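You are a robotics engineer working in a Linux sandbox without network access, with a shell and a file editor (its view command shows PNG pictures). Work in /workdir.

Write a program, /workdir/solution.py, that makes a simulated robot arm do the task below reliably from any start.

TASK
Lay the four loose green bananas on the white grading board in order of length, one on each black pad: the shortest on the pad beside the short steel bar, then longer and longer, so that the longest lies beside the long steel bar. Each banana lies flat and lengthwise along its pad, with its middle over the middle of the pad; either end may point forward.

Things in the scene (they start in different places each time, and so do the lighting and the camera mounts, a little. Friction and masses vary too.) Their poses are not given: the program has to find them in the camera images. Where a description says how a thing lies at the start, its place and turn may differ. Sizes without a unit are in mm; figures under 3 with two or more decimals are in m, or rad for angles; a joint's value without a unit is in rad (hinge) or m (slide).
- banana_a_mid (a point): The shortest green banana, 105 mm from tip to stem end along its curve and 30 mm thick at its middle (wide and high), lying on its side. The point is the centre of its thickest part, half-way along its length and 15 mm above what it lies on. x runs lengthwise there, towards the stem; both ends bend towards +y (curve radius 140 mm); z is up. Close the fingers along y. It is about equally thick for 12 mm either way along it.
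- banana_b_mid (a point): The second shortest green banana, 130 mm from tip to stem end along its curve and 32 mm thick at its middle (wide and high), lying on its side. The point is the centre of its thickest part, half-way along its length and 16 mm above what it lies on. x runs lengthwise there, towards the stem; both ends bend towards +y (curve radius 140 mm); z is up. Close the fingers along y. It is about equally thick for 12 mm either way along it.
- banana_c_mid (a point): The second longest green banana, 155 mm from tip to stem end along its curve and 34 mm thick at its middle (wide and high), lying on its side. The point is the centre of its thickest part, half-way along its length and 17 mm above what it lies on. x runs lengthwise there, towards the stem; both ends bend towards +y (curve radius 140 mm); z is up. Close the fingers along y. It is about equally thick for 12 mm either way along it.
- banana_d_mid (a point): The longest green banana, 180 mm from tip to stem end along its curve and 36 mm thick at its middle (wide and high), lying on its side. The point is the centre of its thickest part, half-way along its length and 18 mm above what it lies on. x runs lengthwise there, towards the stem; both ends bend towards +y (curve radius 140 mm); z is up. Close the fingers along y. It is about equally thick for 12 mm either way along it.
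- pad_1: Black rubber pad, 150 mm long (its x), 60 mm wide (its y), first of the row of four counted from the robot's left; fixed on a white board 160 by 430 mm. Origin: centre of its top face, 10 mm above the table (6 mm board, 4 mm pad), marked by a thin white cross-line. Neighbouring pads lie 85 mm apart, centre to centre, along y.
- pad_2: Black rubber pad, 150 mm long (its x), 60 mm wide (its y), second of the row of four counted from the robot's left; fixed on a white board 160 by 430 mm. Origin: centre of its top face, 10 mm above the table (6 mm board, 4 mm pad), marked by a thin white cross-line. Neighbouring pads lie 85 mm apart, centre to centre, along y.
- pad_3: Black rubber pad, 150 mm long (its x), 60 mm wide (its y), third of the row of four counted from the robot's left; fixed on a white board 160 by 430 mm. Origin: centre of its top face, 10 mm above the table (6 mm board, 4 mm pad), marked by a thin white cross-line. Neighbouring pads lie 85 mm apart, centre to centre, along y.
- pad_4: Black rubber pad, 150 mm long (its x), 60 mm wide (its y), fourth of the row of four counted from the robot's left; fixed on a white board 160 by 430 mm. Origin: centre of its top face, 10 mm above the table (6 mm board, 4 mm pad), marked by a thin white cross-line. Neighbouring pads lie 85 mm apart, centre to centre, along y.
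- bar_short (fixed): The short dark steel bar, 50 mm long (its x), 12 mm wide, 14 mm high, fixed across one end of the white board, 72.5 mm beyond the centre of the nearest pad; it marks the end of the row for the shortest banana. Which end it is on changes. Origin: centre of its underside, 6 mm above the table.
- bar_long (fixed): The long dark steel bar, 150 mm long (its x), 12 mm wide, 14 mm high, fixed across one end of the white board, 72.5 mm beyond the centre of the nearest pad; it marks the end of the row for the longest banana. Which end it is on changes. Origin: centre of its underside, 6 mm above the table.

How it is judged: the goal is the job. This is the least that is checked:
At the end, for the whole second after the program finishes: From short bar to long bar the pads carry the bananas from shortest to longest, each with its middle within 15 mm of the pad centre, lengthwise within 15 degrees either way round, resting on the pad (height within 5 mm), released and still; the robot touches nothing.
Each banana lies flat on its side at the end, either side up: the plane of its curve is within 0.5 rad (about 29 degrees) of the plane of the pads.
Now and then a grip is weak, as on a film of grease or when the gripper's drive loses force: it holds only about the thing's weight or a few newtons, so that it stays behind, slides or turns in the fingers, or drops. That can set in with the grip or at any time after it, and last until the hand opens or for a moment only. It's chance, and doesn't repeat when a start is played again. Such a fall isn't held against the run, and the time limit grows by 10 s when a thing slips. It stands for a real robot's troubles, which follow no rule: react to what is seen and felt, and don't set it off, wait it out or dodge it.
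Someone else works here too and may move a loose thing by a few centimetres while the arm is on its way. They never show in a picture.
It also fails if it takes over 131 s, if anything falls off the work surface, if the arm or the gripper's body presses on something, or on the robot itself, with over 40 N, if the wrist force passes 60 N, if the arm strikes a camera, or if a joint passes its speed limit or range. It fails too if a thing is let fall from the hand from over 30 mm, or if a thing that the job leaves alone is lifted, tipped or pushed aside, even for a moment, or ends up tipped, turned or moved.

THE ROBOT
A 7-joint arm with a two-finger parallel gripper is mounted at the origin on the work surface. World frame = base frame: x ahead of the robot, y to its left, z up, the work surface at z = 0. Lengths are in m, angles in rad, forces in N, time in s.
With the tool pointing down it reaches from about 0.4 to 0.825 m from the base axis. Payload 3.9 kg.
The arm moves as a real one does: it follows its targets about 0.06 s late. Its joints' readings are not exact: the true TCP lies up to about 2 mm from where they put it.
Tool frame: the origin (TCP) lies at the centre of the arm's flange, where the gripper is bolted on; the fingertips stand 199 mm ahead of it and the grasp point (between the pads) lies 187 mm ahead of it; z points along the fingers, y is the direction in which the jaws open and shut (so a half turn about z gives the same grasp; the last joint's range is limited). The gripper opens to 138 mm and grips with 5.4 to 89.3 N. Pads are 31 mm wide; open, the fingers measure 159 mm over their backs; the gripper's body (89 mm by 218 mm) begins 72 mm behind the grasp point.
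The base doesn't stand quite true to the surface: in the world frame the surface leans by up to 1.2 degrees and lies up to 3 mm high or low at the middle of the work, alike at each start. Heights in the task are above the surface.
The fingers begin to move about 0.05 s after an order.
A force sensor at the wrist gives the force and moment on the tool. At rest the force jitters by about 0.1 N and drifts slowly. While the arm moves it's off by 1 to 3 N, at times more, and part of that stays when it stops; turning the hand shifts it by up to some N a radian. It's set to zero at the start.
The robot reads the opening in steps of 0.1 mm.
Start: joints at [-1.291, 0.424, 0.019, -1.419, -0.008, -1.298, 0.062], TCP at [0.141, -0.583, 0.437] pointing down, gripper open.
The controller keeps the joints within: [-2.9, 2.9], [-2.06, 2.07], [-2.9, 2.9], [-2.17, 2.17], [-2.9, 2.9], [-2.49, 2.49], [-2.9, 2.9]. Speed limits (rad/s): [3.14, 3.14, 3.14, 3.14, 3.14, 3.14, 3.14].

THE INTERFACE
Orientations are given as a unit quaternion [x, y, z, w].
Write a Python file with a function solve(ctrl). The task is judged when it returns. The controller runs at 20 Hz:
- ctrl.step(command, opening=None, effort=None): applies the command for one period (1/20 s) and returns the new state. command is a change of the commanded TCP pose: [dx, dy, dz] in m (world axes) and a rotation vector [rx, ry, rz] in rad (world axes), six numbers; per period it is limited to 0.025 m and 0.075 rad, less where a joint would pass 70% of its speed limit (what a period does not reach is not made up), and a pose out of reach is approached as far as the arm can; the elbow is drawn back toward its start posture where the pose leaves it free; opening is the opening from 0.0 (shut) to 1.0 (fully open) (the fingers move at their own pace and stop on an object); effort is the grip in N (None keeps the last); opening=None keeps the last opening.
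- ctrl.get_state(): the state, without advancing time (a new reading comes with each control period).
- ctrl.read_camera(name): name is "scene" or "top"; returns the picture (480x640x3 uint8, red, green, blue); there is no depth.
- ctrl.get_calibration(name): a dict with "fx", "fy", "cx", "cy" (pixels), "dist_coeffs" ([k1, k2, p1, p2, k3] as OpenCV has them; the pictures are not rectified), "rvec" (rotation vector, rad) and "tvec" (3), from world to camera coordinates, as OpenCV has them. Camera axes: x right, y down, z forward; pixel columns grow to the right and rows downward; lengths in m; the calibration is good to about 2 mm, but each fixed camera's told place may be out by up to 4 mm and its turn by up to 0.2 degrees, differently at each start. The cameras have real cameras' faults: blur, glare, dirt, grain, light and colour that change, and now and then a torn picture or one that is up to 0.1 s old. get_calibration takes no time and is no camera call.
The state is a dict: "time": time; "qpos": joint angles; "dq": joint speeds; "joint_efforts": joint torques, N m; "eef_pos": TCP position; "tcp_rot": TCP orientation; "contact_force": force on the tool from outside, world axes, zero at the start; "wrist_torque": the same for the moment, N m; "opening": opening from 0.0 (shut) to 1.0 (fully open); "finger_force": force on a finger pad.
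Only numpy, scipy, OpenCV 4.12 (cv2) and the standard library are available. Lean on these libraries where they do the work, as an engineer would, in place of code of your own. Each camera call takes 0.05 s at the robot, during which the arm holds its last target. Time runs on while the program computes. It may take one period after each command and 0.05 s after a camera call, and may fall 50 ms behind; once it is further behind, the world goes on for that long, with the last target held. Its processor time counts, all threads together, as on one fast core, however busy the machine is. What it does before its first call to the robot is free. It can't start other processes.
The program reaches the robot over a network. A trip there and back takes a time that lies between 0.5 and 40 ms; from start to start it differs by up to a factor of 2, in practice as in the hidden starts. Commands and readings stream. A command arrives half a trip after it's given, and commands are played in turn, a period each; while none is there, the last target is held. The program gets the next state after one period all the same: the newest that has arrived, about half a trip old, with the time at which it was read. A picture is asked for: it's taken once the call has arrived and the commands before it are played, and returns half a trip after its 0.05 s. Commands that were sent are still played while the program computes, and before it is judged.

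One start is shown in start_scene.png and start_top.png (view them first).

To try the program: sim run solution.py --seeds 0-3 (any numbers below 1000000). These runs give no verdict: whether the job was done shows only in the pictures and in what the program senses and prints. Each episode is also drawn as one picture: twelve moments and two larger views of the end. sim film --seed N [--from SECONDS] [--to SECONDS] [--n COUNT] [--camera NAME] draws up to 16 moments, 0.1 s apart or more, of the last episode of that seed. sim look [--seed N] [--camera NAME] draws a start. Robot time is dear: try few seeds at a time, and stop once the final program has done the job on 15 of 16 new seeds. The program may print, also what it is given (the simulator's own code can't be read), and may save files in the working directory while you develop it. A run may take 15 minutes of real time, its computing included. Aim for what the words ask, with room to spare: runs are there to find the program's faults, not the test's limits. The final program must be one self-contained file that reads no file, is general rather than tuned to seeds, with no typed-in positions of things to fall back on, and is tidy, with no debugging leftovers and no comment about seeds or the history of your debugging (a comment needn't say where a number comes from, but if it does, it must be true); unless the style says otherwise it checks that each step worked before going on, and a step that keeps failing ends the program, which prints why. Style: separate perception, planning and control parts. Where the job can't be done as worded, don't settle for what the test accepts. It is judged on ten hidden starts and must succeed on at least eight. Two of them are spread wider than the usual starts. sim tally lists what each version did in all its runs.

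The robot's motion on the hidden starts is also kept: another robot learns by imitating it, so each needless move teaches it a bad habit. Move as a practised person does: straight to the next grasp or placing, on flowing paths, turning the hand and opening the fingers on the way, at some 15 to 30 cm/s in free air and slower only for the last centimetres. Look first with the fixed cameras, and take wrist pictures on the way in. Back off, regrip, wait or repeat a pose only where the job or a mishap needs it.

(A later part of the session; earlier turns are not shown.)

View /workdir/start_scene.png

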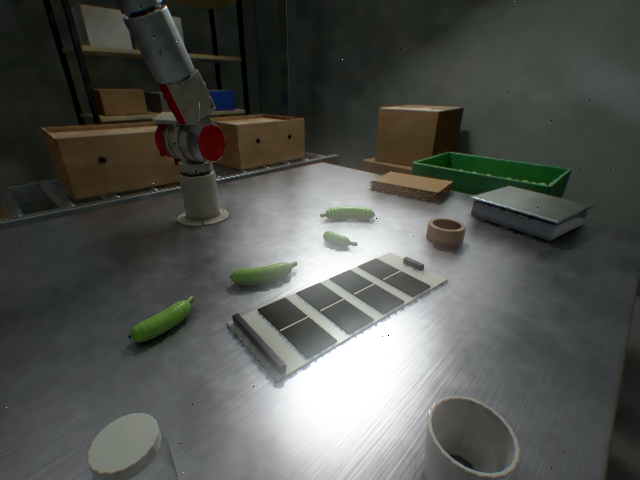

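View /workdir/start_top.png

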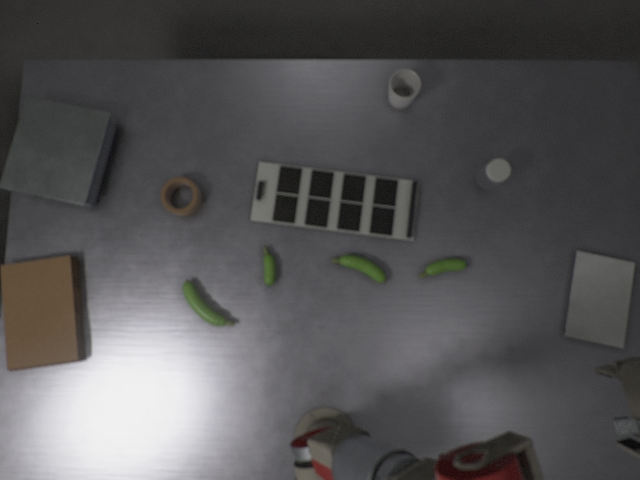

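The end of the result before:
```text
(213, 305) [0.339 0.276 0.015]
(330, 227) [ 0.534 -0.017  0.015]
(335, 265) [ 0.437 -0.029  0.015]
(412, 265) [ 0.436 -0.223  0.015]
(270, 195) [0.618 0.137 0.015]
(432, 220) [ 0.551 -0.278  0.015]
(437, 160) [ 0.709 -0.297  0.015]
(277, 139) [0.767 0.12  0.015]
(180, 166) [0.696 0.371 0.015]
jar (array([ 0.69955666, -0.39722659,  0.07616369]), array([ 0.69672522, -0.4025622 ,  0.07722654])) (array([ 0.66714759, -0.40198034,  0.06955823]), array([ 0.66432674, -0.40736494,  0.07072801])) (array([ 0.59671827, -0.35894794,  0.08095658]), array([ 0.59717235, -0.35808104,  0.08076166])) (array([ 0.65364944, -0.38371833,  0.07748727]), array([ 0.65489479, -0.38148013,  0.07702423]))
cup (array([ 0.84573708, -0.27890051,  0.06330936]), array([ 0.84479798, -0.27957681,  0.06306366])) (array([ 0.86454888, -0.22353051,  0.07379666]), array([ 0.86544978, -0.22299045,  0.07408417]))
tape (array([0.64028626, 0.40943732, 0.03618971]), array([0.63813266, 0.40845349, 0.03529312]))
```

```bash
cd /workdir; cat > probe2.py <<'E'
import numpy as np, cv2, pickle
from scipy.spatial.transform import Rotation as Ro
def solve(ctrl):
    s=ctrl.get_state(); log=[]; pics=[]
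    P=s['eef_pos'].copy(); R=Ro.from_quat(s['tcp_rot'])
    def down(y): return Ro.from_euler('z',y)*Ro.from_euler('x',np.pi)
    def go(p,r,op=None):
        nonlocal P,R,s
        s=ctrl.step(np.r_[p-P,(r*R.inv()).as_rotvec()],opening=op,effort=25);P=np.array(p);R=r
        log.append((P.copy(),R.as_quat(),s))
    def move(p,yaw,op=None,v=.2):
        p0,r0=P.copy(),R;w=(down(yaw)*r0.inv()).as_rotvec()
        n=int(max(np.linalg.norm(p-p0)/v,np.linalg.norm(w)/.8,.3)*20)+1
        for i in range(1,n+1):
            u=(1-np.cos(np.pi*i/n))/2;go(p0+(p-p0)*u,Ro.from_rotvec(w*u)*r0,op)
    def pic():
        pics.append((s,ctrl.read_camera('scene'),ctrl.read_camera('top')))
    for x,y,yaw,op in [(.40,-.38,-.7,.45),(.57,-.33,0.,.45),(.62,-.08,0,.2),(.78,-.13,0,.45),(.75,.2,1.2,.45),(.52,.2,-1.2,.45),(.45,.42,.5,.45),(.42,.13,1.57,.45)]:
        move(np.array([x,y,.30]),yaw,op)
        move(np.array([x,y,.225]),yaw,op)
        for _ in range(6): go(P,R)
        pic(); f0=s['contact_force'][2]; e=s['eef_pos']-P
        while s['contact_force'][2]-f0<4 and P[2]>.18: go(P-[0,0,.0006],R)
        print(x,y,'err',e.round(4),'rot',(Ro.from_quat(s['tcp_rot'])*R.inv()).as_rotvec().round(4),'touch',(s['eef_pos']-[0,0,.199]).round(4),[round(l[2]['contact_force'][2]-f0,1) for l in log[-4:]],s['qpos'].round(2))
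        move(np.array([x,y,.30]),yaw,op)
    pickle.dump((log,pics),open('/workdir/touch.pkl','wb'))
E
sim run probe2.py --seeds 0; python3 - <<'E'
import pickle,cv2,numpy as np
log,pics=pickle.load(open('touch.pkl','rb'))
ims=[p[k][:,:,::-1] for p in [pics[i] for i in (0,1,2,4,5,7)] for k in(1,2)]
cv2.imwrite('a.png',np.vstack([np.hstack(ims[i:i+4]) for i in range(0,12,4)]))
for P,q,s in log[:100]: print(round(s['time'],3),P.round(4),((s['eef_pos']-P)*1e3).round(1),s['contact_force'].round(1),round(s['opening'],3))
E
```

View /workdir/a.png

```text
seed 0: ran (46.92 s)
  peaks (forces smoothed over 0.04 s; joint_speed as a share of its limit): {'wrist_N': 10.83, 'joint_speed': 0.52}
  printed:
    0.4 -0.38 err [-0.0018 -0.0025  0.0031] rot [-0.013  -0.0047 -0.0103] touch [ 0.4009 -0.3828  0.0006] [np.float64(-0.0), np.float64(0.2), np.float64(1.7), np.float64(5.6)] [-0.71  0.6   0.01 -1.82 -0.02 -0.71  0.03]
    0.57 -0.33 err [-0.001  -0.0052  0.0057] rot [-0.0067 -0.0085 -0.0026] touch [ 0.5699 -0.3318 -0.002 ] [np.float64(-0.4), np.float64(-0.6), np.float64(2.2), np.float64(4.0)] [-0.52  0.74  0.06 -1.52 -0.06 -0.87 -0.43]
    0.62 -0.08 err [-0.0004 -0.0067  0.006 ] rot [-0.0068 -0.0085 -0.0036] touch [ 0.6199 -0.0818  0.0065] [np.float64(-0.2), np.float64(-0.3), np.float64(3.0), np.float64(4.4)] [-0.09  0.69  0.02 -1.61 -0.02 -0.83 -0.06]
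    0.78 -0.13 err [0.0011 0.003  0.0049] rot [-0.0067 -0.0086 -0.0023] touch [ 0.7799 -0.1319 -0.0054] [np.float64(-0.3), np.float64(-0.3), np.float64(2.9), np.float64(4.4)] [-0.17  0.98  0.1  -1.03 -0.09 -1.12 -0.07]
    0.75 0.2 err [ 0.0026 -0.0083  0.0059] rot [ 0.0054 -0.0094 -0.0038] touch [ 0.7499  0.1981 -0.0046] [np.float64(-0.6), np.float64(-0.6), np.float64(0.9), np.float64(5.0)] [ 0.24  0.94  0.13 -1.11 -0.12 -1.09 -0.83]
    0.52 0.2 err [ 0.     -0.0015  0.0054] rot [-0.0106  0.0035 -0.0037] touch [ 0.52    0.1982 -0.0017] [np.float64(0.3), np.float64(0.3), np.float64(3.0), np.float64(8.3)] [ 0.51  0.63 -0.12 -1.78  0.09 -0.74  1.55]
    0.45 0.42 err [ 0.001  -0.0007  0.0058] rot [-0.0014 -0.0112  0.0015] touch [ 4.500e-01  4.183e-01 -3.000e-04] [np.float64(-0.6), np.float64(-0.7), np.float64(3.1), np.float64(7.7)] [ 0.76  0.68  0.06 -1.66 -0.07 -0.8   0.36]
    0.42 0.13 err [ 0.0012 -0.0025  0.0055] rot [ 0.0084 -0.0064 -0.0051] touch [4.199e-01 1.281e-01 3.000e-04] [np.float64(-0.1), np.float64(-0.3), np.float64(-0.0), np.float64(8.5)] [ 0.4   0.46 -0.05 -2.11  0.05 -0.56 -1.24]
seed 0 drawn, picture: /workdir/pics/film_15_0.png
1 run
0.05 [ 0.142  -0.5809  0.4332] [-0.4 -0.3  0.3] [ 0.5 -0.  -0. ] 1.0
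0.1 [ 0.1434 -0.5797  0.4325] [-2.  -1.5  1.2] [-0.5 -0.2 -0.1] 0.968
0.15 [ 0.1459 -0.5778  0.4312] [-3.7 -3.1  3. ] [-1.   0.1  0.3] 0.892
0.2 [ 0.1493 -0.5752  0.4294] [-4.8 -4.8  4.8] [-1.   0.2  0.9] 0.802
0.25 [ 0.1536 -0.5718  0.4272] [-6.  -6.4  6.1] [ 0.1 -0.9  1. ] 0.705
0.3 [ 0.1588 -0.5678  0.4245] [-7.7 -7.   6.7] [-0.9  0.   0.7] 0.608
0.35 [ 0.1648 -0.5631  0.4214] [-9.2 -7.8  7.3] [-1.1  0.8  0.9] 0.515
0.4 [ 0.1717 -0.5577  0.4179] [-10.   -8.5   7.9] [-1.6 -0.5  0.8] 0.472
0.45 [ 0.1793 -0.5518  0.4139] [-10.2  -9.    8.3] [-0.2 -0.1  0.9] 0.458
0.5 [ 0.1876 -0.5453  0.4096] [-10.4  -9.5   8.8] [-0.3 -0.1  0.6] 0.453
0.55 [ 0.1966 -0.5384  0.405 ] [-11.  -10.    9.2] [-0.6  0.2 -0.9] 0.451
0.6 [ 0.2061 -0.5309  0.4001] [-11.5 -10.5   9.6] [-1.3 -0.3  0.1] 0.45
0.65 [ 0.2161 -0.5232  0.3949] [-12.  -10.9  10. ] [-0.8  0.9  0.2] 0.45
0.7 [ 0.2265 -0.5151  0.3896] [-12.4 -11.3  10.3] [-1.3 -0.2  0.2] 0.45
0.75 [ 0.2373 -0.5067  0.384 ] [-12.8 -11.6  10.6] [-2.  -1.   0.7] 0.45
0.8 [ 0.2483 -0.4981  0.3783] [-13.  -11.8  10.8] [-1.   0.1 -0.6] 0.45
0.85 [ 0.2595 -0.4894  0.3726] [-13.2 -11.9  10.9] [-0.2 -1.1  0.2] 0.45
0.9 [ 0.2707 -0.4806  0.3667] [-13.2 -11.9  11. ] [-1.  -0.7 -0.4] 0.45
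0.95 [ 0.282  -0.4719  0.3609] [-13.2 -11.9  11. ] [-0.9 -0.8 -0.9] 0.45
1.0 [ 0.2932 -0.4632  0.3551] [-13.1 -11.7  11.3] [-0.1  0.2 -1.3] 0.45
1.05 [ 0.3042 -0.4546  0.3495] [-13.1 -11.2  12.1] [-0.4  0.3  0.1] 0.45
1.1 [ 0.3149 -0.4462  0.3439] [-13.  -10.7  13.2] [-0.2  0.  -0.7] 0.45
1.15 [ 0.3254 -0.4381  0.3385] [-12.8 -10.   14.5] [0.3 0.2 0.5] 0.45
1.2 [ 0.3354 -0.4303  0.3334] [-12.6  -9.2  14.9] [ 0.5  1.  -0.3] 0.45
1.25 [ 0.3449 -0.4229  0.3285] [-12.2  -8.5  14.7] [-0.7  0.5 -0.5] 0.45
1.3 [ 0.3538 -0.4159  0.3238] [-11.4  -7.9  14.5] [-1.3 -0.1 -0.5] 0.45
1.35 [ 0.3621 -0.4095  0.3195] [-10.5  -7.3  14.2] [-0.7  0.9 -1.4] 0.45
1.4 [ 0.3698 -0.4035  0.3156] [-9.4 -6.4 13.8] [-0.3  1.4 -0.8] 0.45
1.45 [ 0.3766 -0.3982  0.3121] [-8.  -5.3 13.4] [-0.4 -0.7 -0.4] 0.45
1.5 [ 0.3827 -0.3935  0.3089] [-6.3 -3.9 12.8] [-0.3  1.1 -0. ] 0.45
1.55 [ 0.3879 -0.3894  0.3063] [-4.1 -2.4 11.7] [-0.4  0.6  0. ] 0.45
1.6 [ 0.3922 -0.3861  0.304 ] [-1.8 -0.7 10.3] [ 1.8  3.1 -0.2] 0.45
1.65 [ 0.3956 -0.3834  0.3023] [-1.2 -0.7  9. ] [0.5 1.  0. ] 0.45
1.7 [ 0.398  -0.3815  0.301 ] [-1.1 -1.   7.6] [-0.7  0.1 -0.5] 0.45
1.75 [ 0.3995 -0.3804  0.3003] [-0.1 -0.7  6.4] [-0.4  0.3 -0.7] 0.45
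1.8 [ 0.4  -0.38  0.3 ] [1.4 0.3 5.2] [-0.1  0.6 -0.6] 0.45
1.85 [ 0.4    -0.38    0.2971] [2.4 1.1 7.1] [0.4 2.2 0. ] 0.45
1.9 [ 0.4   -0.38   0.289] [ 2.4 -0.  13.4] [0.2 0.2 2.7] 0.45
1.95 [ 0.4    -0.38    0.2769] [ 1.7 -1.6 19.1] [ 0.6 -0.4  3. ] 0.45
2.0 [ 0.4    -0.38    0.2625] [ 0.8 -2.5 21.8] [-0.3 -0.3  1.6] 0.45
2.05 [ 0.4    -0.38    0.2481] [-0.3 -3.1 21.8] [0.7 0.3 0.5] 0.45
2.1 [ 0.4   -0.38   0.236] [-1.7 -3.8 19.1] [-0.9  0.2 -0.4] 0.45
2.15 [ 0.4    -0.38    0.2279] [-3.1 -4.7 14. ] [-0.9  0.6 -2.8] 0.45
2.2 [ 0.4   -0.38   0.225] [-4.4 -5.4  7.4] [-2.2 -1.4 -3.1] 0.45
2.25 [ 0.4   -0.38   0.225] [-4.5 -5.2  3. ] [-1.6  0.  -2.5] 0.45
2.3 [ 0.4   -0.38   0.225] [-3.4 -4.8  2.9] [-0.7  0.4 -0.3] 0.45
2.35 [ 0.4   -0.38   0.225] [-2.3 -4.4  3.3] [-0.3 -0.3  0.8] 0.45
2.4 [ 0.4   -0.38   0.225] [-1.8 -3.9  2.8] [-0.2 -0.1 -1.5] 0.45
2.45 [ 0.4   -0.38   0.225] [-1.8 -3.2  3.2] [-0.7  0.1  0.2] 0.45
2.5 [ 0.4   -0.38   0.225] [-1.8 -2.5  3.1] [-0.8 -0.1 -0.3] 0.45
2.667 [ 0.4    -0.38    0.2244] [-1.  -1.4  3.6] [-0.4  0.1 -0.3] 0.45
2.717 [ 0.4    -0.38    0.2238] [-1.  -1.2  4.2] [-0.5  0.2  0.3] 0.45
2.767 [ 0.4    -0.38    0.2232] [-1.1 -0.9  4. ] [-0.3  0.4 -0.5] 0.45
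2.817 [ 0.4    -0.38    0.2226] [-1.4 -0.6  3.9] [-0.5  0.  -0.1] 0.45
2.867 [ 0.4   -0.38   0.222] [-1.6 -0.4  3.8] [-1.   0.  -0.2] 0.45
2.917 [ 0.4    -0.38    0.2214] [-1.4 -0.6  3.7] [-0.2 -0.2 -0.2] 0.45
2.967 [ 0.4    -0.38    0.2208] [-1.3 -0.7  3.8] [-0.9  0.5  0.2] 0.45
3.017 [ 0.4    -0.38    0.2202] [-0.9 -1.   3.9] [-0.7 -0.5  0.1] 0.45
3.067 [ 0.4    -0.38    0.2196] [-0.6 -1.2  4.1] [-0.4  0.1 -0. ] 0.45
3.117 [ 0.4   -0.38   0.219] [-0.5 -1.4  4.2] [-0.3 -0.  -0.3] 0.45
3.167 [ 0.4    -0.38    0.2184] [-0.4 -1.5  4.2] [-0.7 -0.  -0.4] 0.45
3.217 [ 0.4    -0.38    0.2178] [-0.4 -1.5  4.3] [-0.6 -0.3  0. ] 0.45
3.267 [ 0.4    -0.38    0.2172] [-0.3 -1.6  4.3] [-0.5 -0.   0.1] 0.45
3.317 [ 0.4    -0.38    0.2166] [-0.3 -1.7  4.3] [-0.5 -0.3 -0.1] 0.45
3.367 [ 0.4   -0.38   0.216] [-0.2 -1.7  4.4] [-0.7 -0.3 -0. ] 0.45
3.417 [ 0.4    -0.38    0.2154] [-0.2 -1.8  4.4] [-0.9 -0.1  0.1] 0.45
3.467 [ 0.4    -0.38    0.2148] [-0.2 -1.8  4.4] [-0.8  0.1 -0.1] 0.45
3.517 [ 0.4    -0.38    0.2142] [-0.2 -1.8  4.4] [-0.7  0.2 -0.2] 0.45
3.567 [ 0.4    -0.38    0.2136] [-0.2 -1.8  4.4] [-0.8 -0.1 -0. ] 0.45
3.617 [ 0.4   -0.38   0.213] [-0.1 -1.8  4.4] [-0.9  0.  -0.3] 0.45
3.667 [ 0.4    -0.38    0.2124] [-0.1 -1.8  4.4] [-0.8 -0.  -0.2] 0.45
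3.717 [ 0.4    -0.38    0.2118] [-0.1 -1.9  4.4] [-0.8  0.  -0.2] 0.45
3.767 [ 0.4    -0.38    0.2112] [-0.1 -1.9  4.5] [-0.7 -0.  -0.1] 0.45
3.817 [ 0.4    -0.38    0.2106] [-0.1 -1.9  4.5] [-0.4  0.  -0.1] 0.45
3.867 [ 0.4  -0.38  0.21] [-0.  -1.9  4.5] [-0.6 -0.  -0.2] 0.45
3.917 [ 0.4    -0.38    0.2094] [-0.  -1.9  4.5] [-0.6  0.  -0.3] 0.45
3.967 [ 0.4    -0.38    0.2088] [ 0.  -2.   4.5] [-0.8  0.  -0.2] 0.45
4.017 [ 0.4    -0.38    0.2082] [ 0.  -2.   4.6] [-0.9  0.3  0.1] 0.45
4.067 [ 0.4    -0.38    0.2076] [ 0.1 -2.   4.6] [-0.7  0.1  0.3] 0.45
4.117 [ 0.4   -0.38   0.207] [ 0.1 -2.   4.6] [-0.6 -0.1 -0. ] 0.45
4.167 [ 0.4    -0.38    0.2064] [ 0.1 -2.   4.6] [-0.7 -0.1 -0. ] 0.45
4.217 [ 0.4    -0.38    0.2058] [ 0.1 -2.1  4.6] [-0.5 -0.   0.1] 0.45
4.267 [ 0.4    -0.38    0.2052] [ 0.2 -2.1  4.7] [-0.5 -0.1  0. ] 0.45
4.317 [ 0.4    -0.38    0.2046] [ 0.2 -2.1  4.7] [-0.6  0.1 -0.1] 0.45
4.367 [ 0.4   -0.38   0.204] [ 0.2 -2.1  4.7] [-0.8  0.1 -0.3] 0.45
4.417 [ 0.4    -0.38    0.2034] [ 0.3 -2.2  4.7] [-0.9  0.2 -0.2] 0.45
4.467 [ 0.4    -0.38    0.2028] [ 0.3 -2.2  4.8] [-0.7  0.2 -0.3] 0.45
4.517 [ 0.4    -0.38    0.2022] [ 0.3 -2.2  4.8] [-0.6  0.  -0.2] 0.45
4.567 [ 0.4    -0.38    0.2016] [ 0.4 -2.3  4.8] [-0.5  0.  -0.2] 0.45
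4.617 [ 0.4   -0.38   0.201] [ 0.4 -2.3  4.9] [-0.7 -0.1 -0.1] 0.45
4.667 [ 0.4    -0.38    0.2004] [ 0.4 -2.3  4.9] [-0.7 -0.3 -0.2] 0.45
4.717 [ 0.4    -0.38    0.1998] [ 0.5 -2.4  4.9] [-0.8 -0.   0. ] 0.45
4.767 [ 0.4    -0.38    0.1992] [ 0.5 -2.4  4.9] [-0.9 -0.3 -0.1] 0.45
4.817 [ 0.4    -0.38    0.1986] [ 0.6 -2.4  5. ] [-0.7 -0.  -0.2] 0.45
4.867 [ 0.4   -0.38   0.198] [ 0.6 -2.5  5. ] [-0.6 -0.1  0. ] 0.45
4.917 [ 0.4    -0.38    0.1974] [ 0.6 -2.5  5. ] [-0.6  0.1  0. ] 0.45
4.967 [ 0.4    -0.38    0.1968] [ 0.7 -2.5  5.1] [-0.6  0.  -0. ] 0.45
5.017 [ 0.4    -0.38    0.1962] [ 0.7 -2.6  5.1] [-0.7 -0.1 -0.2] 0.45
5.067 [ 0.4    -0.38    0.1956] [ 0.8 -2.6  5.1] [-0.6 -0.2 -0.3] 0.45
5.117 [ 0.4   -0.38   0.195] [ 0.8 -2.6  5.2] [-0.9 -0.  -0.1] 0.45
```

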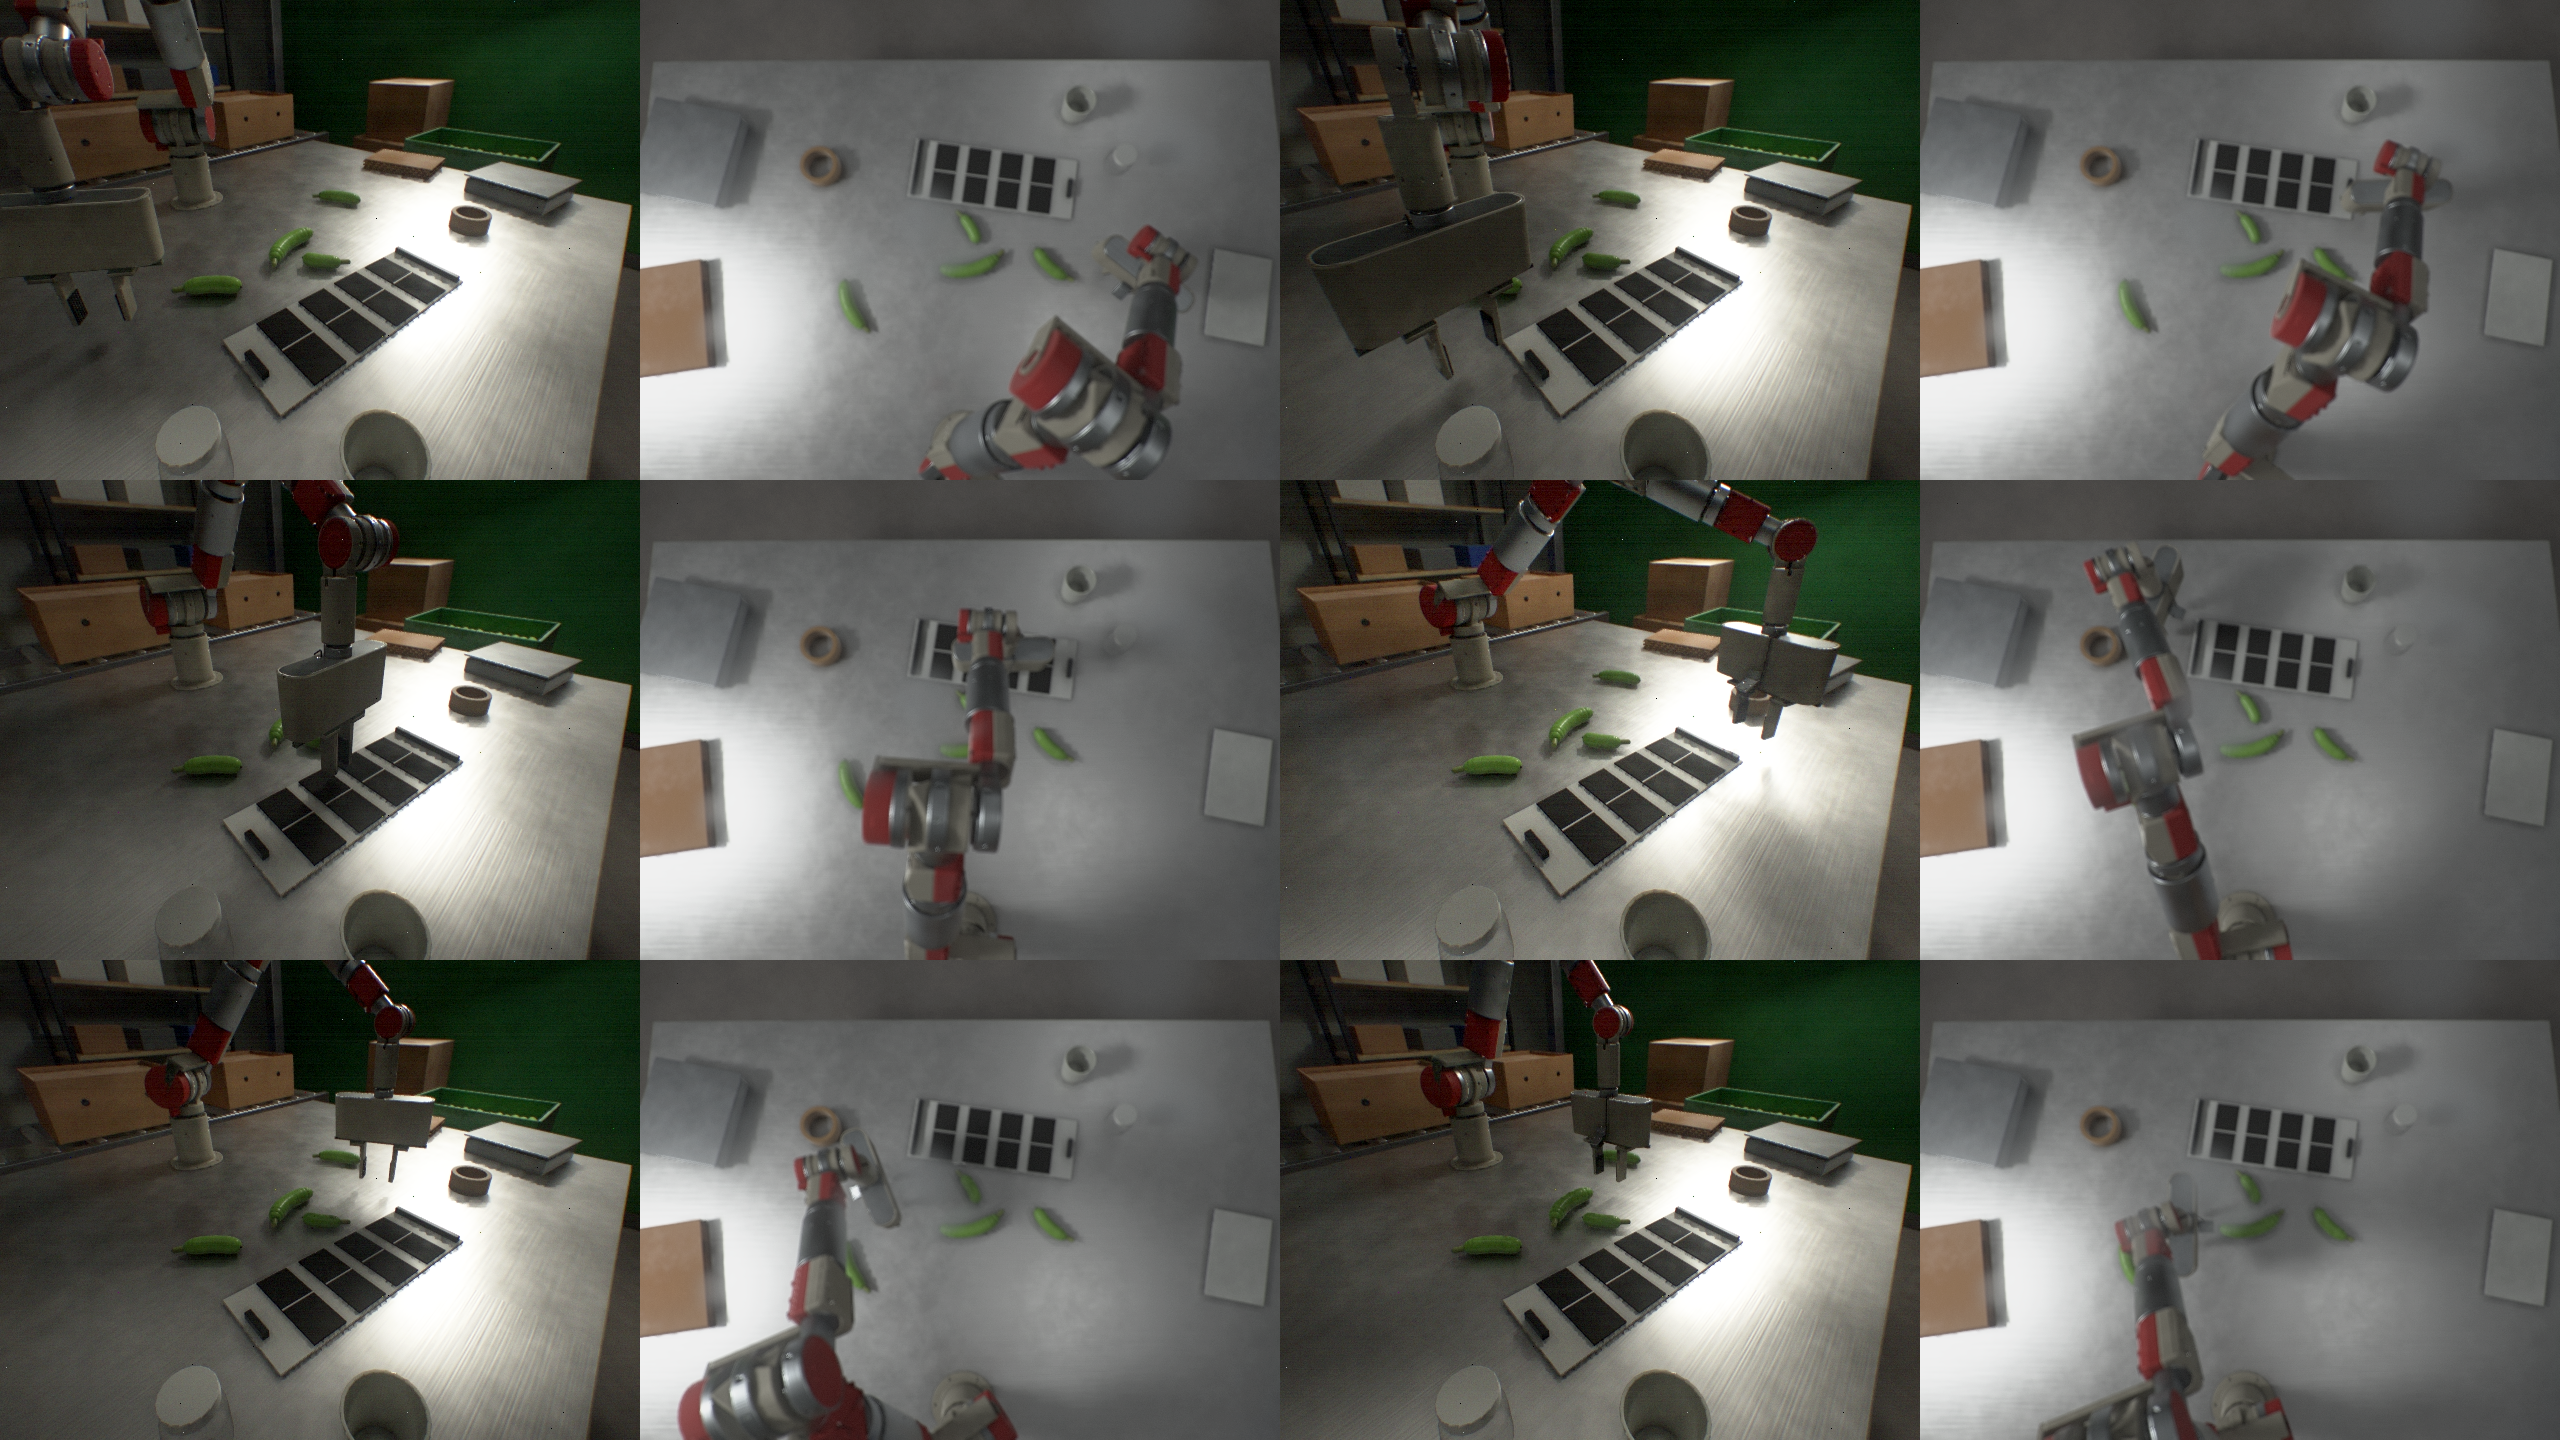

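```bash
cd /workdir; python3 - <<'E'
import pickle,cv2,numpy as np
from scipy.spatial.transform import Rotation as Ro
log,pics=pickle.load(open('touch.pkl','rb'))
P=np.array([l[0] for l in log]);M=np.array([l[2]['eef_pos'] for l in log]);t=np.array([l[2]['time'] for l in log])
Q=Ro.from_quat([l[1] for l in log]);QM=Ro.from_quat([l[2]['tcp_rot'] for l in log]);F=np.array([l[2]['contact_force'] for l in log])
Pd=P.copy();Pd[2:]=.8*P[1:-1]+.2*P[:-2]
tip=M+QM.apply([0,0,.199]);
er=np.zeros_like(P);er[1:]=(QM[1:]*Q[:-1].inv()).as_rotvec()
im=np.full((1500,1900,3),255,'u1')
for k,(Y,sc) in enumerate([(P-[.5,0,.25],300),(M-Pd,12000),(tip-Pd+[0,0,.199],12000),(er,5000),(F,15)]):
    y0=150+300*k;cv2.line(im,(0,y0),(1900,y0),(0,0,0))
    for j,c in enumerate([(0,0,255),(0,160,0),(255,0,0)]): cv2.polylines(im,[np.c_[t*40,y0-Y[:,j]*sc].astype('i4')],False,c)
cv2.imwrite('a.png',im)
T=[]
for i in range(1,len(log)-1):
    if P[i,2]<P[i-1,2] and P[i,2]<P[i+1,2] and P[i,2]<.22:
        j=i
        while F[j-1,2]-F[i-8,2]>1:j-=1
        T.append(tip[j]); print(tip[j].round(4),tip[i].round(4))
T=np.array(T);T[2,2]-=.01;A=np.c_[np.ones(len(T)),T[:,:2]];c=np.linalg.lstsq(A,T[:,2],rcond=None)[0];print(c,(A@c-T[:,2])*1e3)
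E
```

View /workdir/a.png

```text
[ 0.4017 -0.3851  0.0006] [ 0.4019 -0.3854  0.0006]
[ 0.5715 -0.3331 -0.0019] [ 0.5716 -0.3331 -0.002 ]
[ 0.6216 -0.0831  0.0065] [ 0.6216 -0.0832  0.0065]
[ 0.7816 -0.1332 -0.0053] [ 0.7816 -0.1332 -0.0054]
[ 0.7518  0.1992 -0.0046] [ 0.7518  0.1992 -0.0046]
[ 0.5193  0.1961 -0.0016] [ 0.5193  0.1961 -0.0017]
[ 4.522e-01  4.180e-01 -2.000e-04] [ 4.522e-01  4.180e-01 -3.000e-04]
[4.212e-01 1.298e-01 3.000e-04] [4.212e-01 1.298e-01 3.000e-04]
[ 6.65850244e-03 -1.53542520e-02 -1.57651652e-05] [-0.12776727 -0.16565365  0.58026664 -0.02534982 -0.33770202  0.29842197
 -0.07609512 -0.14612072]
```

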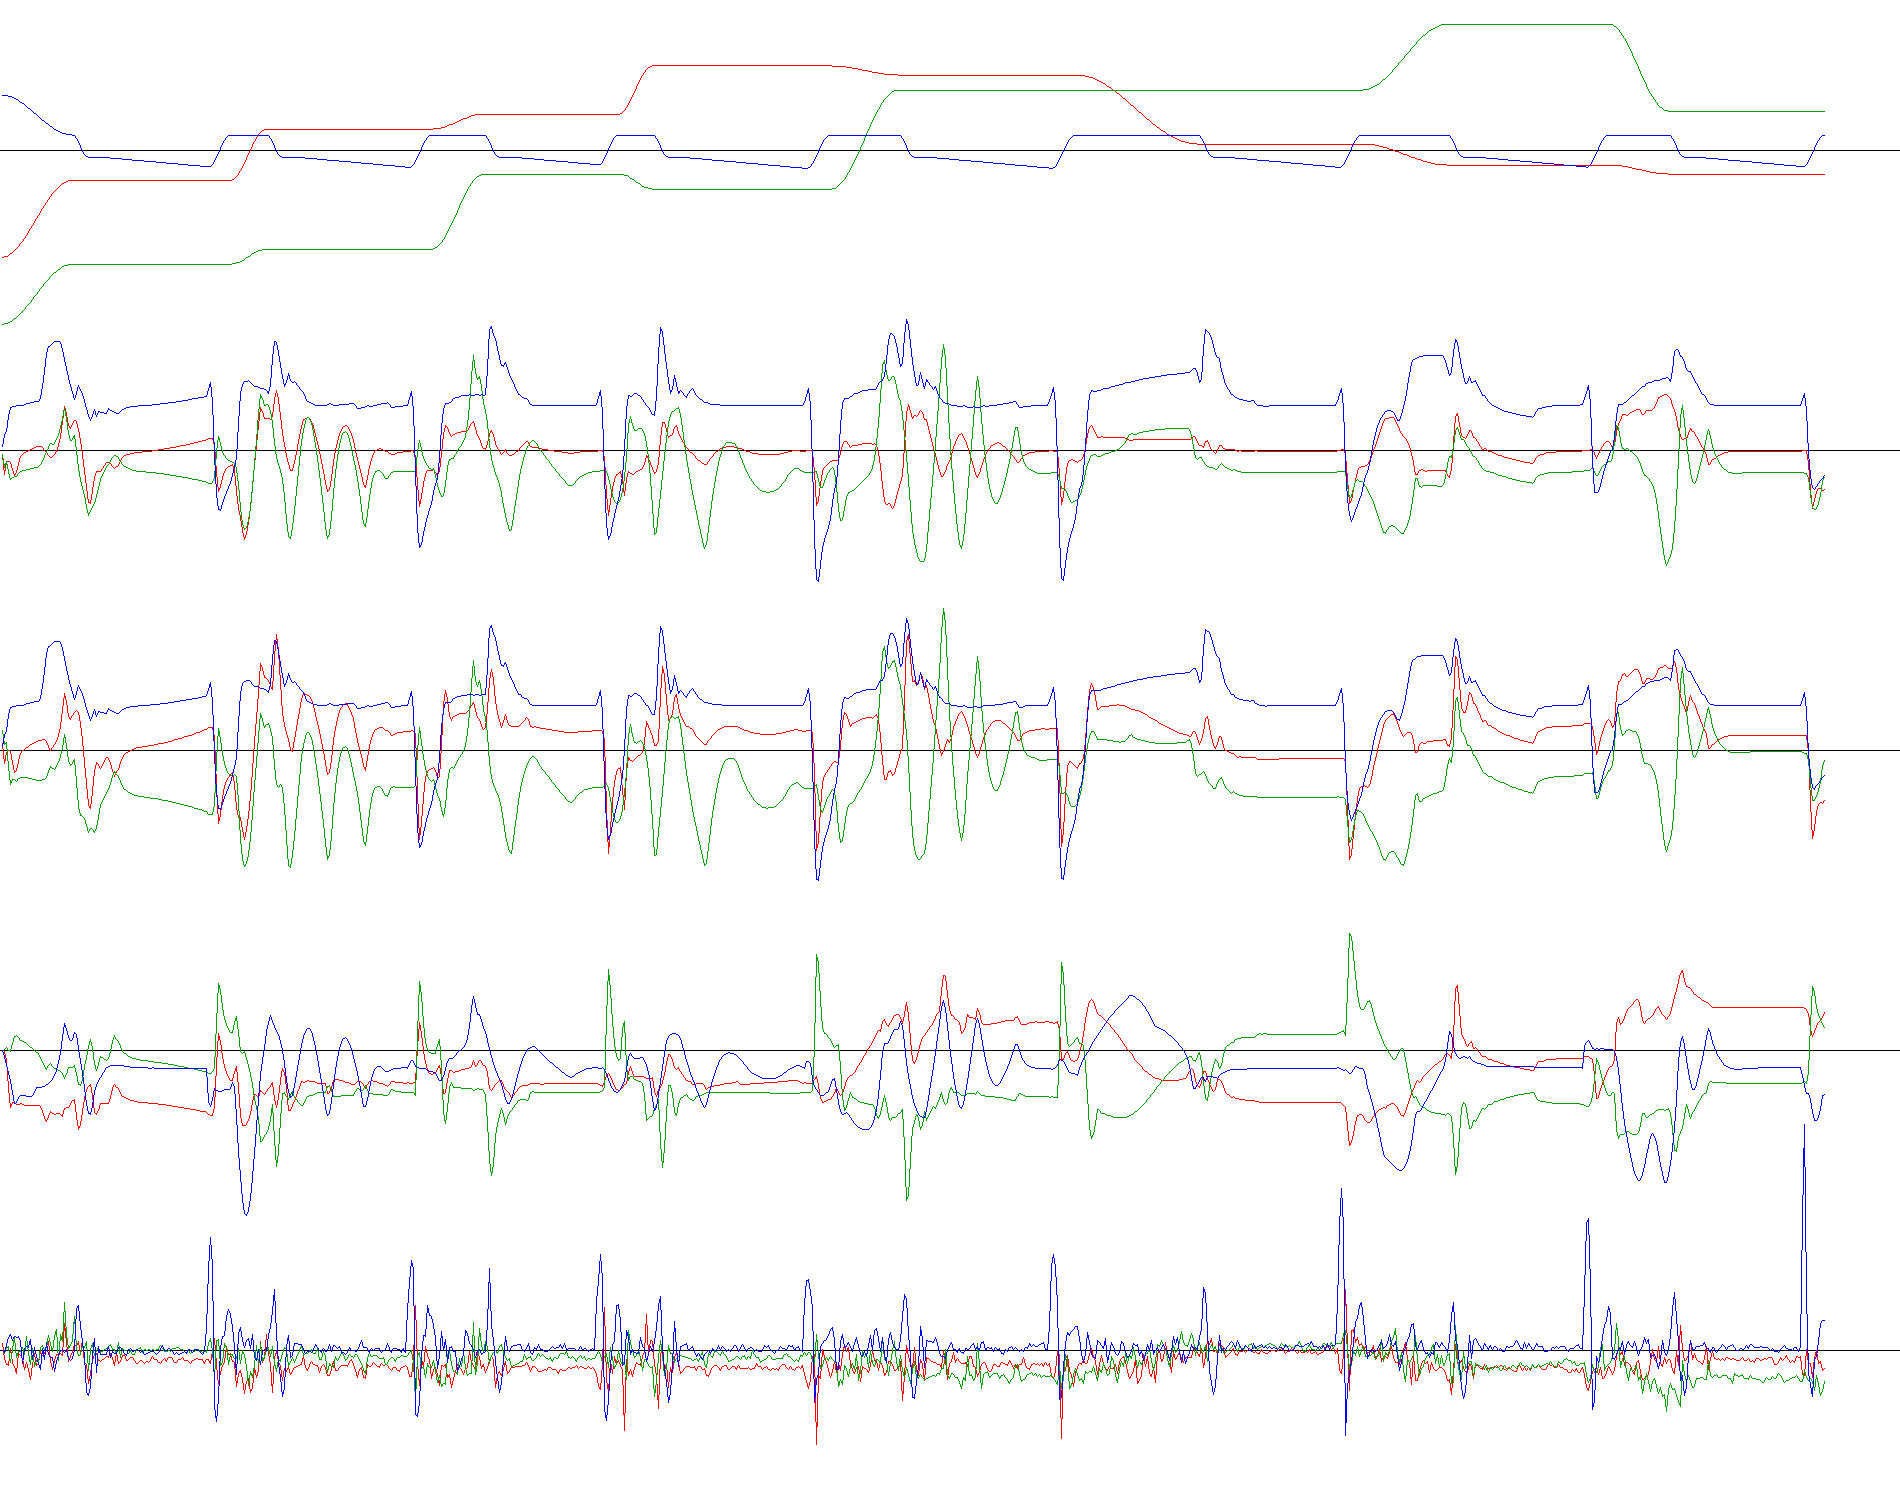

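```bash
cd /workdir; cat > ident.py <<'E'
import pickle,cv2,numpy as np
from scipy.optimize import least_squares
log,pics=pickle.load(open('touch.pkl','rb'))
P=np.array([l[0] for l in log])+[0,-.0018,0];M=np.array([l[2]['eef_pos'] for l in log]);t=np.array([l[2]['time'] for l in log])
a=np.arctan2(P[:,1],P[:,0]);m=np.arctan2(M[:,1],M[:,0]);rad=np.hypot(P[:,0],P[:,1])
h=.005;T=np.arange(0,t[-1],h)
tt=np.c_[t-.0499,t].ravel();aa=np.c_[np.r_[a[0],a[:-1]],a].ravel();o=np.argsort(tt);RR=np.interp(T,t,rad)
import math
def sim(p):
    kp,kd,ki,beta,fr,dl,j0,ff,vis=p
    r=np.interp(T-dl,tt[o],aa[o]);rd=np.gradient(r,h);q=r[0];v=0;I=0;out=[];J=(j0+(1-j0)*(RR/.65)**2).tolist()
    for ri,di,Ji in zip(r.tolist(),rd.tolist(),J):
        I+=(ri-q)*h
        u=kp*(ri-q)+kd*(beta*di-v)+ki*I+ff*math.tanh(di/.02)
        v=(v+h*u/Ji)/(1+h*(fr/(abs(v)+.004)+vis)/Ji);q+=v*h;out.append(q)
    return np.interp(t,T,out)
if __name__=='__main__':
  best=None
  for p0 in([50,3,30,1,.1,.03,.3,0,0],[100,10,500,1,.2,.03,.3,0,0],[100,20,1500,.5,.2,.02,.3,0,0]):
    r=least_squares(lambda p:np.clip(np.nan_to_num((sim(p)-m)*rad*1e3),-50,50),p0,x_scale=[50,3,100,1,.1,.03,.3,.1,1],max_nfev=60,diff_step=1e-3);print(r.x.round(3),r.fun.std())
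    if best is None or r.cost<best.cost:best=r
  ad=a.copy();ad[2:]=.8*a[1:-1]+.2*a[:-2]
  im=np.full((500,1900,3),255,'u1')
  for y,c in((m,(0,0,255)),(sim(best.x),(255,0,0))):cv2.polylines(im,[np.c_[t*40,250-(y-ad)*rad*2e4].astype('i4')],False,c)
  cv2.imwrite('a.png',im)
  for i in range(410,470):print(round(t[i],2),round(a[i],4),round((m[i]-ad[i])*rad[i]*1e3,1),log[i][2]['qpos'][[0,2]].round(4),log[i][2]['dq'][0].round(3),log[i][2]['joint_efforts'][0].round(1))
E
python3 ident.py
```

View /workdir/a.png

```text
[ 8.42390e+01  1.97740e+01  4.18275e+02  1.12500e+00 -2.04000e-01
  6.10000e-02 -3.20000e-02  2.90000e-02  4.60200e+00] 2.033678334336788
[ 1.248110e+02  2.000100e+01  1.105026e+03  7.860000e-01  3.880000e-01
  6.000000e-02 -7.950000e-01  9.780000e-01  3.912000e+00] 2.100186836697895
[ 2.865360e+02  8.938300e+01  5.695752e+03  7.100000e-01  1.374000e+00
  5.900000e-02 -5.590000e-01  1.513000e+00  1.093800e+01] 2.1074420182041136
21.02 -0.146 -4.1 [-0.1653  0.1148] 0.088 6.1
21.07 -0.1368 -3.8 [-0.1598  0.1188] 0.127 5.2
21.12 -0.1261 -3.0 [-0.1526  0.1236] 0.16 4.2
21.17 -0.1138 -2.1 [-0.144   0.1291] 0.182 3.3
21.22 -0.1002 -1.7 [-0.1346  0.1349] 0.195 3.3
21.27 -0.0854 -1.6 [-0.1245  0.1411] 0.21 3.6
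21.32 -0.0693 -1.6 [-0.1135  0.148 ] 0.229 3.7
21.37 -0.0522 -1.5 [-0.1017  0.1556] 0.246 3.5
21.42 -0.0343 -1.3 [-0.089   0.1638] 0.259 3.2
21.47 -0.0155 -1.1 [-0.0757  0.1725] 0.272 3.0
21.52 0.0038 -1.0 [-0.0619  0.1817] 0.28 2.9
21.57 0.0235 -0.8 [-0.0476  0.1912] 0.289 2.7
21.62 0.0434 -0.7 [-0.033  0.201] 0.294 2.5
21.67 0.0633 -0.5 [-0.0182  0.211 ] 0.296 2.3
21.72 0.0831 -0.4 [-0.0032  0.221 ] 0.298 2.2
21.77 0.1026 -0.1 [0.0118 0.2308] 0.302 2.2
21.82 0.1216 0.3 [0.027  0.2405] 0.307 2.2
21.87 0.1398 1.1 [0.0424 0.2499] 0.31 2.2
21.92 0.1573 2.3 [0.058  0.2588] 0.312 2.2
21.97 0.1737 4.0 [0.0738 0.2672] 0.318 2.2
22.02 0.189 6.4 [0.0899 0.2749] 0.324 2.2
22.07 0.2029 9.2 [0.1048 0.283 ] 0.262 -1.7
22.12 0.2155 9.9 [0.1168 0.2894] 0.216 -0.8
22.17 0.2267 9.1 [0.127  0.2939] 0.195 1.3
22.22 0.2362 8.5 [0.1364 0.2976] 0.185 1.5
22.27 0.2441 8.6 [0.1454 0.3006] 0.169 0.9
22.32 0.2503 8.9 [0.1533 0.3026] 0.147 0.1
22.37 0.2548 8.8 [0.1596 0.3035] 0.106 -0.6
22.42 0.2575 7.9 [0.1638 0.3034] 0.058 0.1
22.47 0.2584 6.9 [0.166  0.3032] 0.031 1.2
22.52 0.2584 6.4 [0.1677 0.3016] 0.029 0.3
22.57 0.2584 5.2 [0.1686 0.2972] 0.01 0.5
22.62 0.2584 2.9 [0.1688 0.2907] -0.0 1.9
22.67 0.2584 0.5 [0.1695 0.2817] 0.025 2.3
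22.72 0.2584 -1.7 [0.1709 0.2717] 0.032 2.3
22.77 0.2584 -3.6 [0.1726 0.2618] 0.036 2.3
22.82 0.2584 -5.3 [0.1744 0.2529] 0.036 2.3
22.87 0.2584 -6.5 [0.1753 0.2472] -0.001 2.3
22.92 0.2584 -7.2 [0.1754 0.2441] 0.003 2.3
22.97 0.2584 -7.7 [0.1755 0.2421] 0.003 2.3
23.02 0.2584 -8.0 [0.1758 0.2402] 0.012 2.3
23.07 0.2584 -8.0 [0.1764 0.2383] 0.017 2.3
23.12 0.2584 -7.8 [0.1775 0.2362] 0.035 3.3
23.17 0.2584 -6.9 [0.1799 0.2338] 0.056 3.3
23.33 0.2584 0.1 [0.189  0.2324] 0.06 2.0
23.38 0.2584 2.4 [0.1922 0.2315] 0.067 2.0
23.43 0.2584 4.6 [0.1958 0.2298] 0.074 2.0
23.48 0.2584 6.9 [0.1996 0.2278] 0.075 2.0
23.53 0.2584 9.4 [0.2006 0.2307] -0.019 1.7
23.58 0.2584 10.8 [0.2023 0.2298] 0.045 -1.6
23.63 0.2584 9.6 [0.2026 0.2262] -0.005 -0.1
23.68 0.2584 6.4 [0.2017 0.2209] -0.022 0.9
23.73 0.2584 3.4 [0.2005 0.2163] -0.026 1.6
23.78 0.2584 0.9 [0.1993 0.2124] -0.026 2.4
23.83 0.2584 -1.3 [0.1981 0.2092] -0.022 2.3
23.88 0.2584 -3.2 [0.1972 0.2062] -0.018 2.3
23.93 0.2584 -4.8 [0.1965 0.2034] -0.011 2.3
23.98 0.2584 -6.1 [0.1963 0.2006] 0.016 4.5
24.03 0.2584 -6.6 [0.1983 0.1959] 0.046 2.9
24.08 0.2584 -5.7 [0.2005 0.1937] 0.05 3.1
/workdir/ident.py:14: RuntimeWarning: overflow encountered in scalar multiply
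  u=kp*(ri-q)+kd*(beta*di-v)+ki*I+ff*math.tanh(di/.02)
/workdir/ident.py:15: RuntimeWarning: invalid value encountered in scalar add
  v=(v+h*u/Ji)/(1+h*(fr/(abs(v)+.004)+vis)/Ji);q+=v*h;out.append(q)
/workdir/ident.py:15: RuntimeWarning: overflow encountered in scalar divide
  v=(v+h*u/Ji)/(1+h*(fr/(abs(v)+.004)+vis)/Ji);q+=v*h;out.append(q)
/workdir/ident.py:14: RuntimeWarning: overflow encountered in scalar add
  u=kp*(ri-q)+kd*(beta*di-v)+ki*I+ff*math.tanh(di/.02)
```

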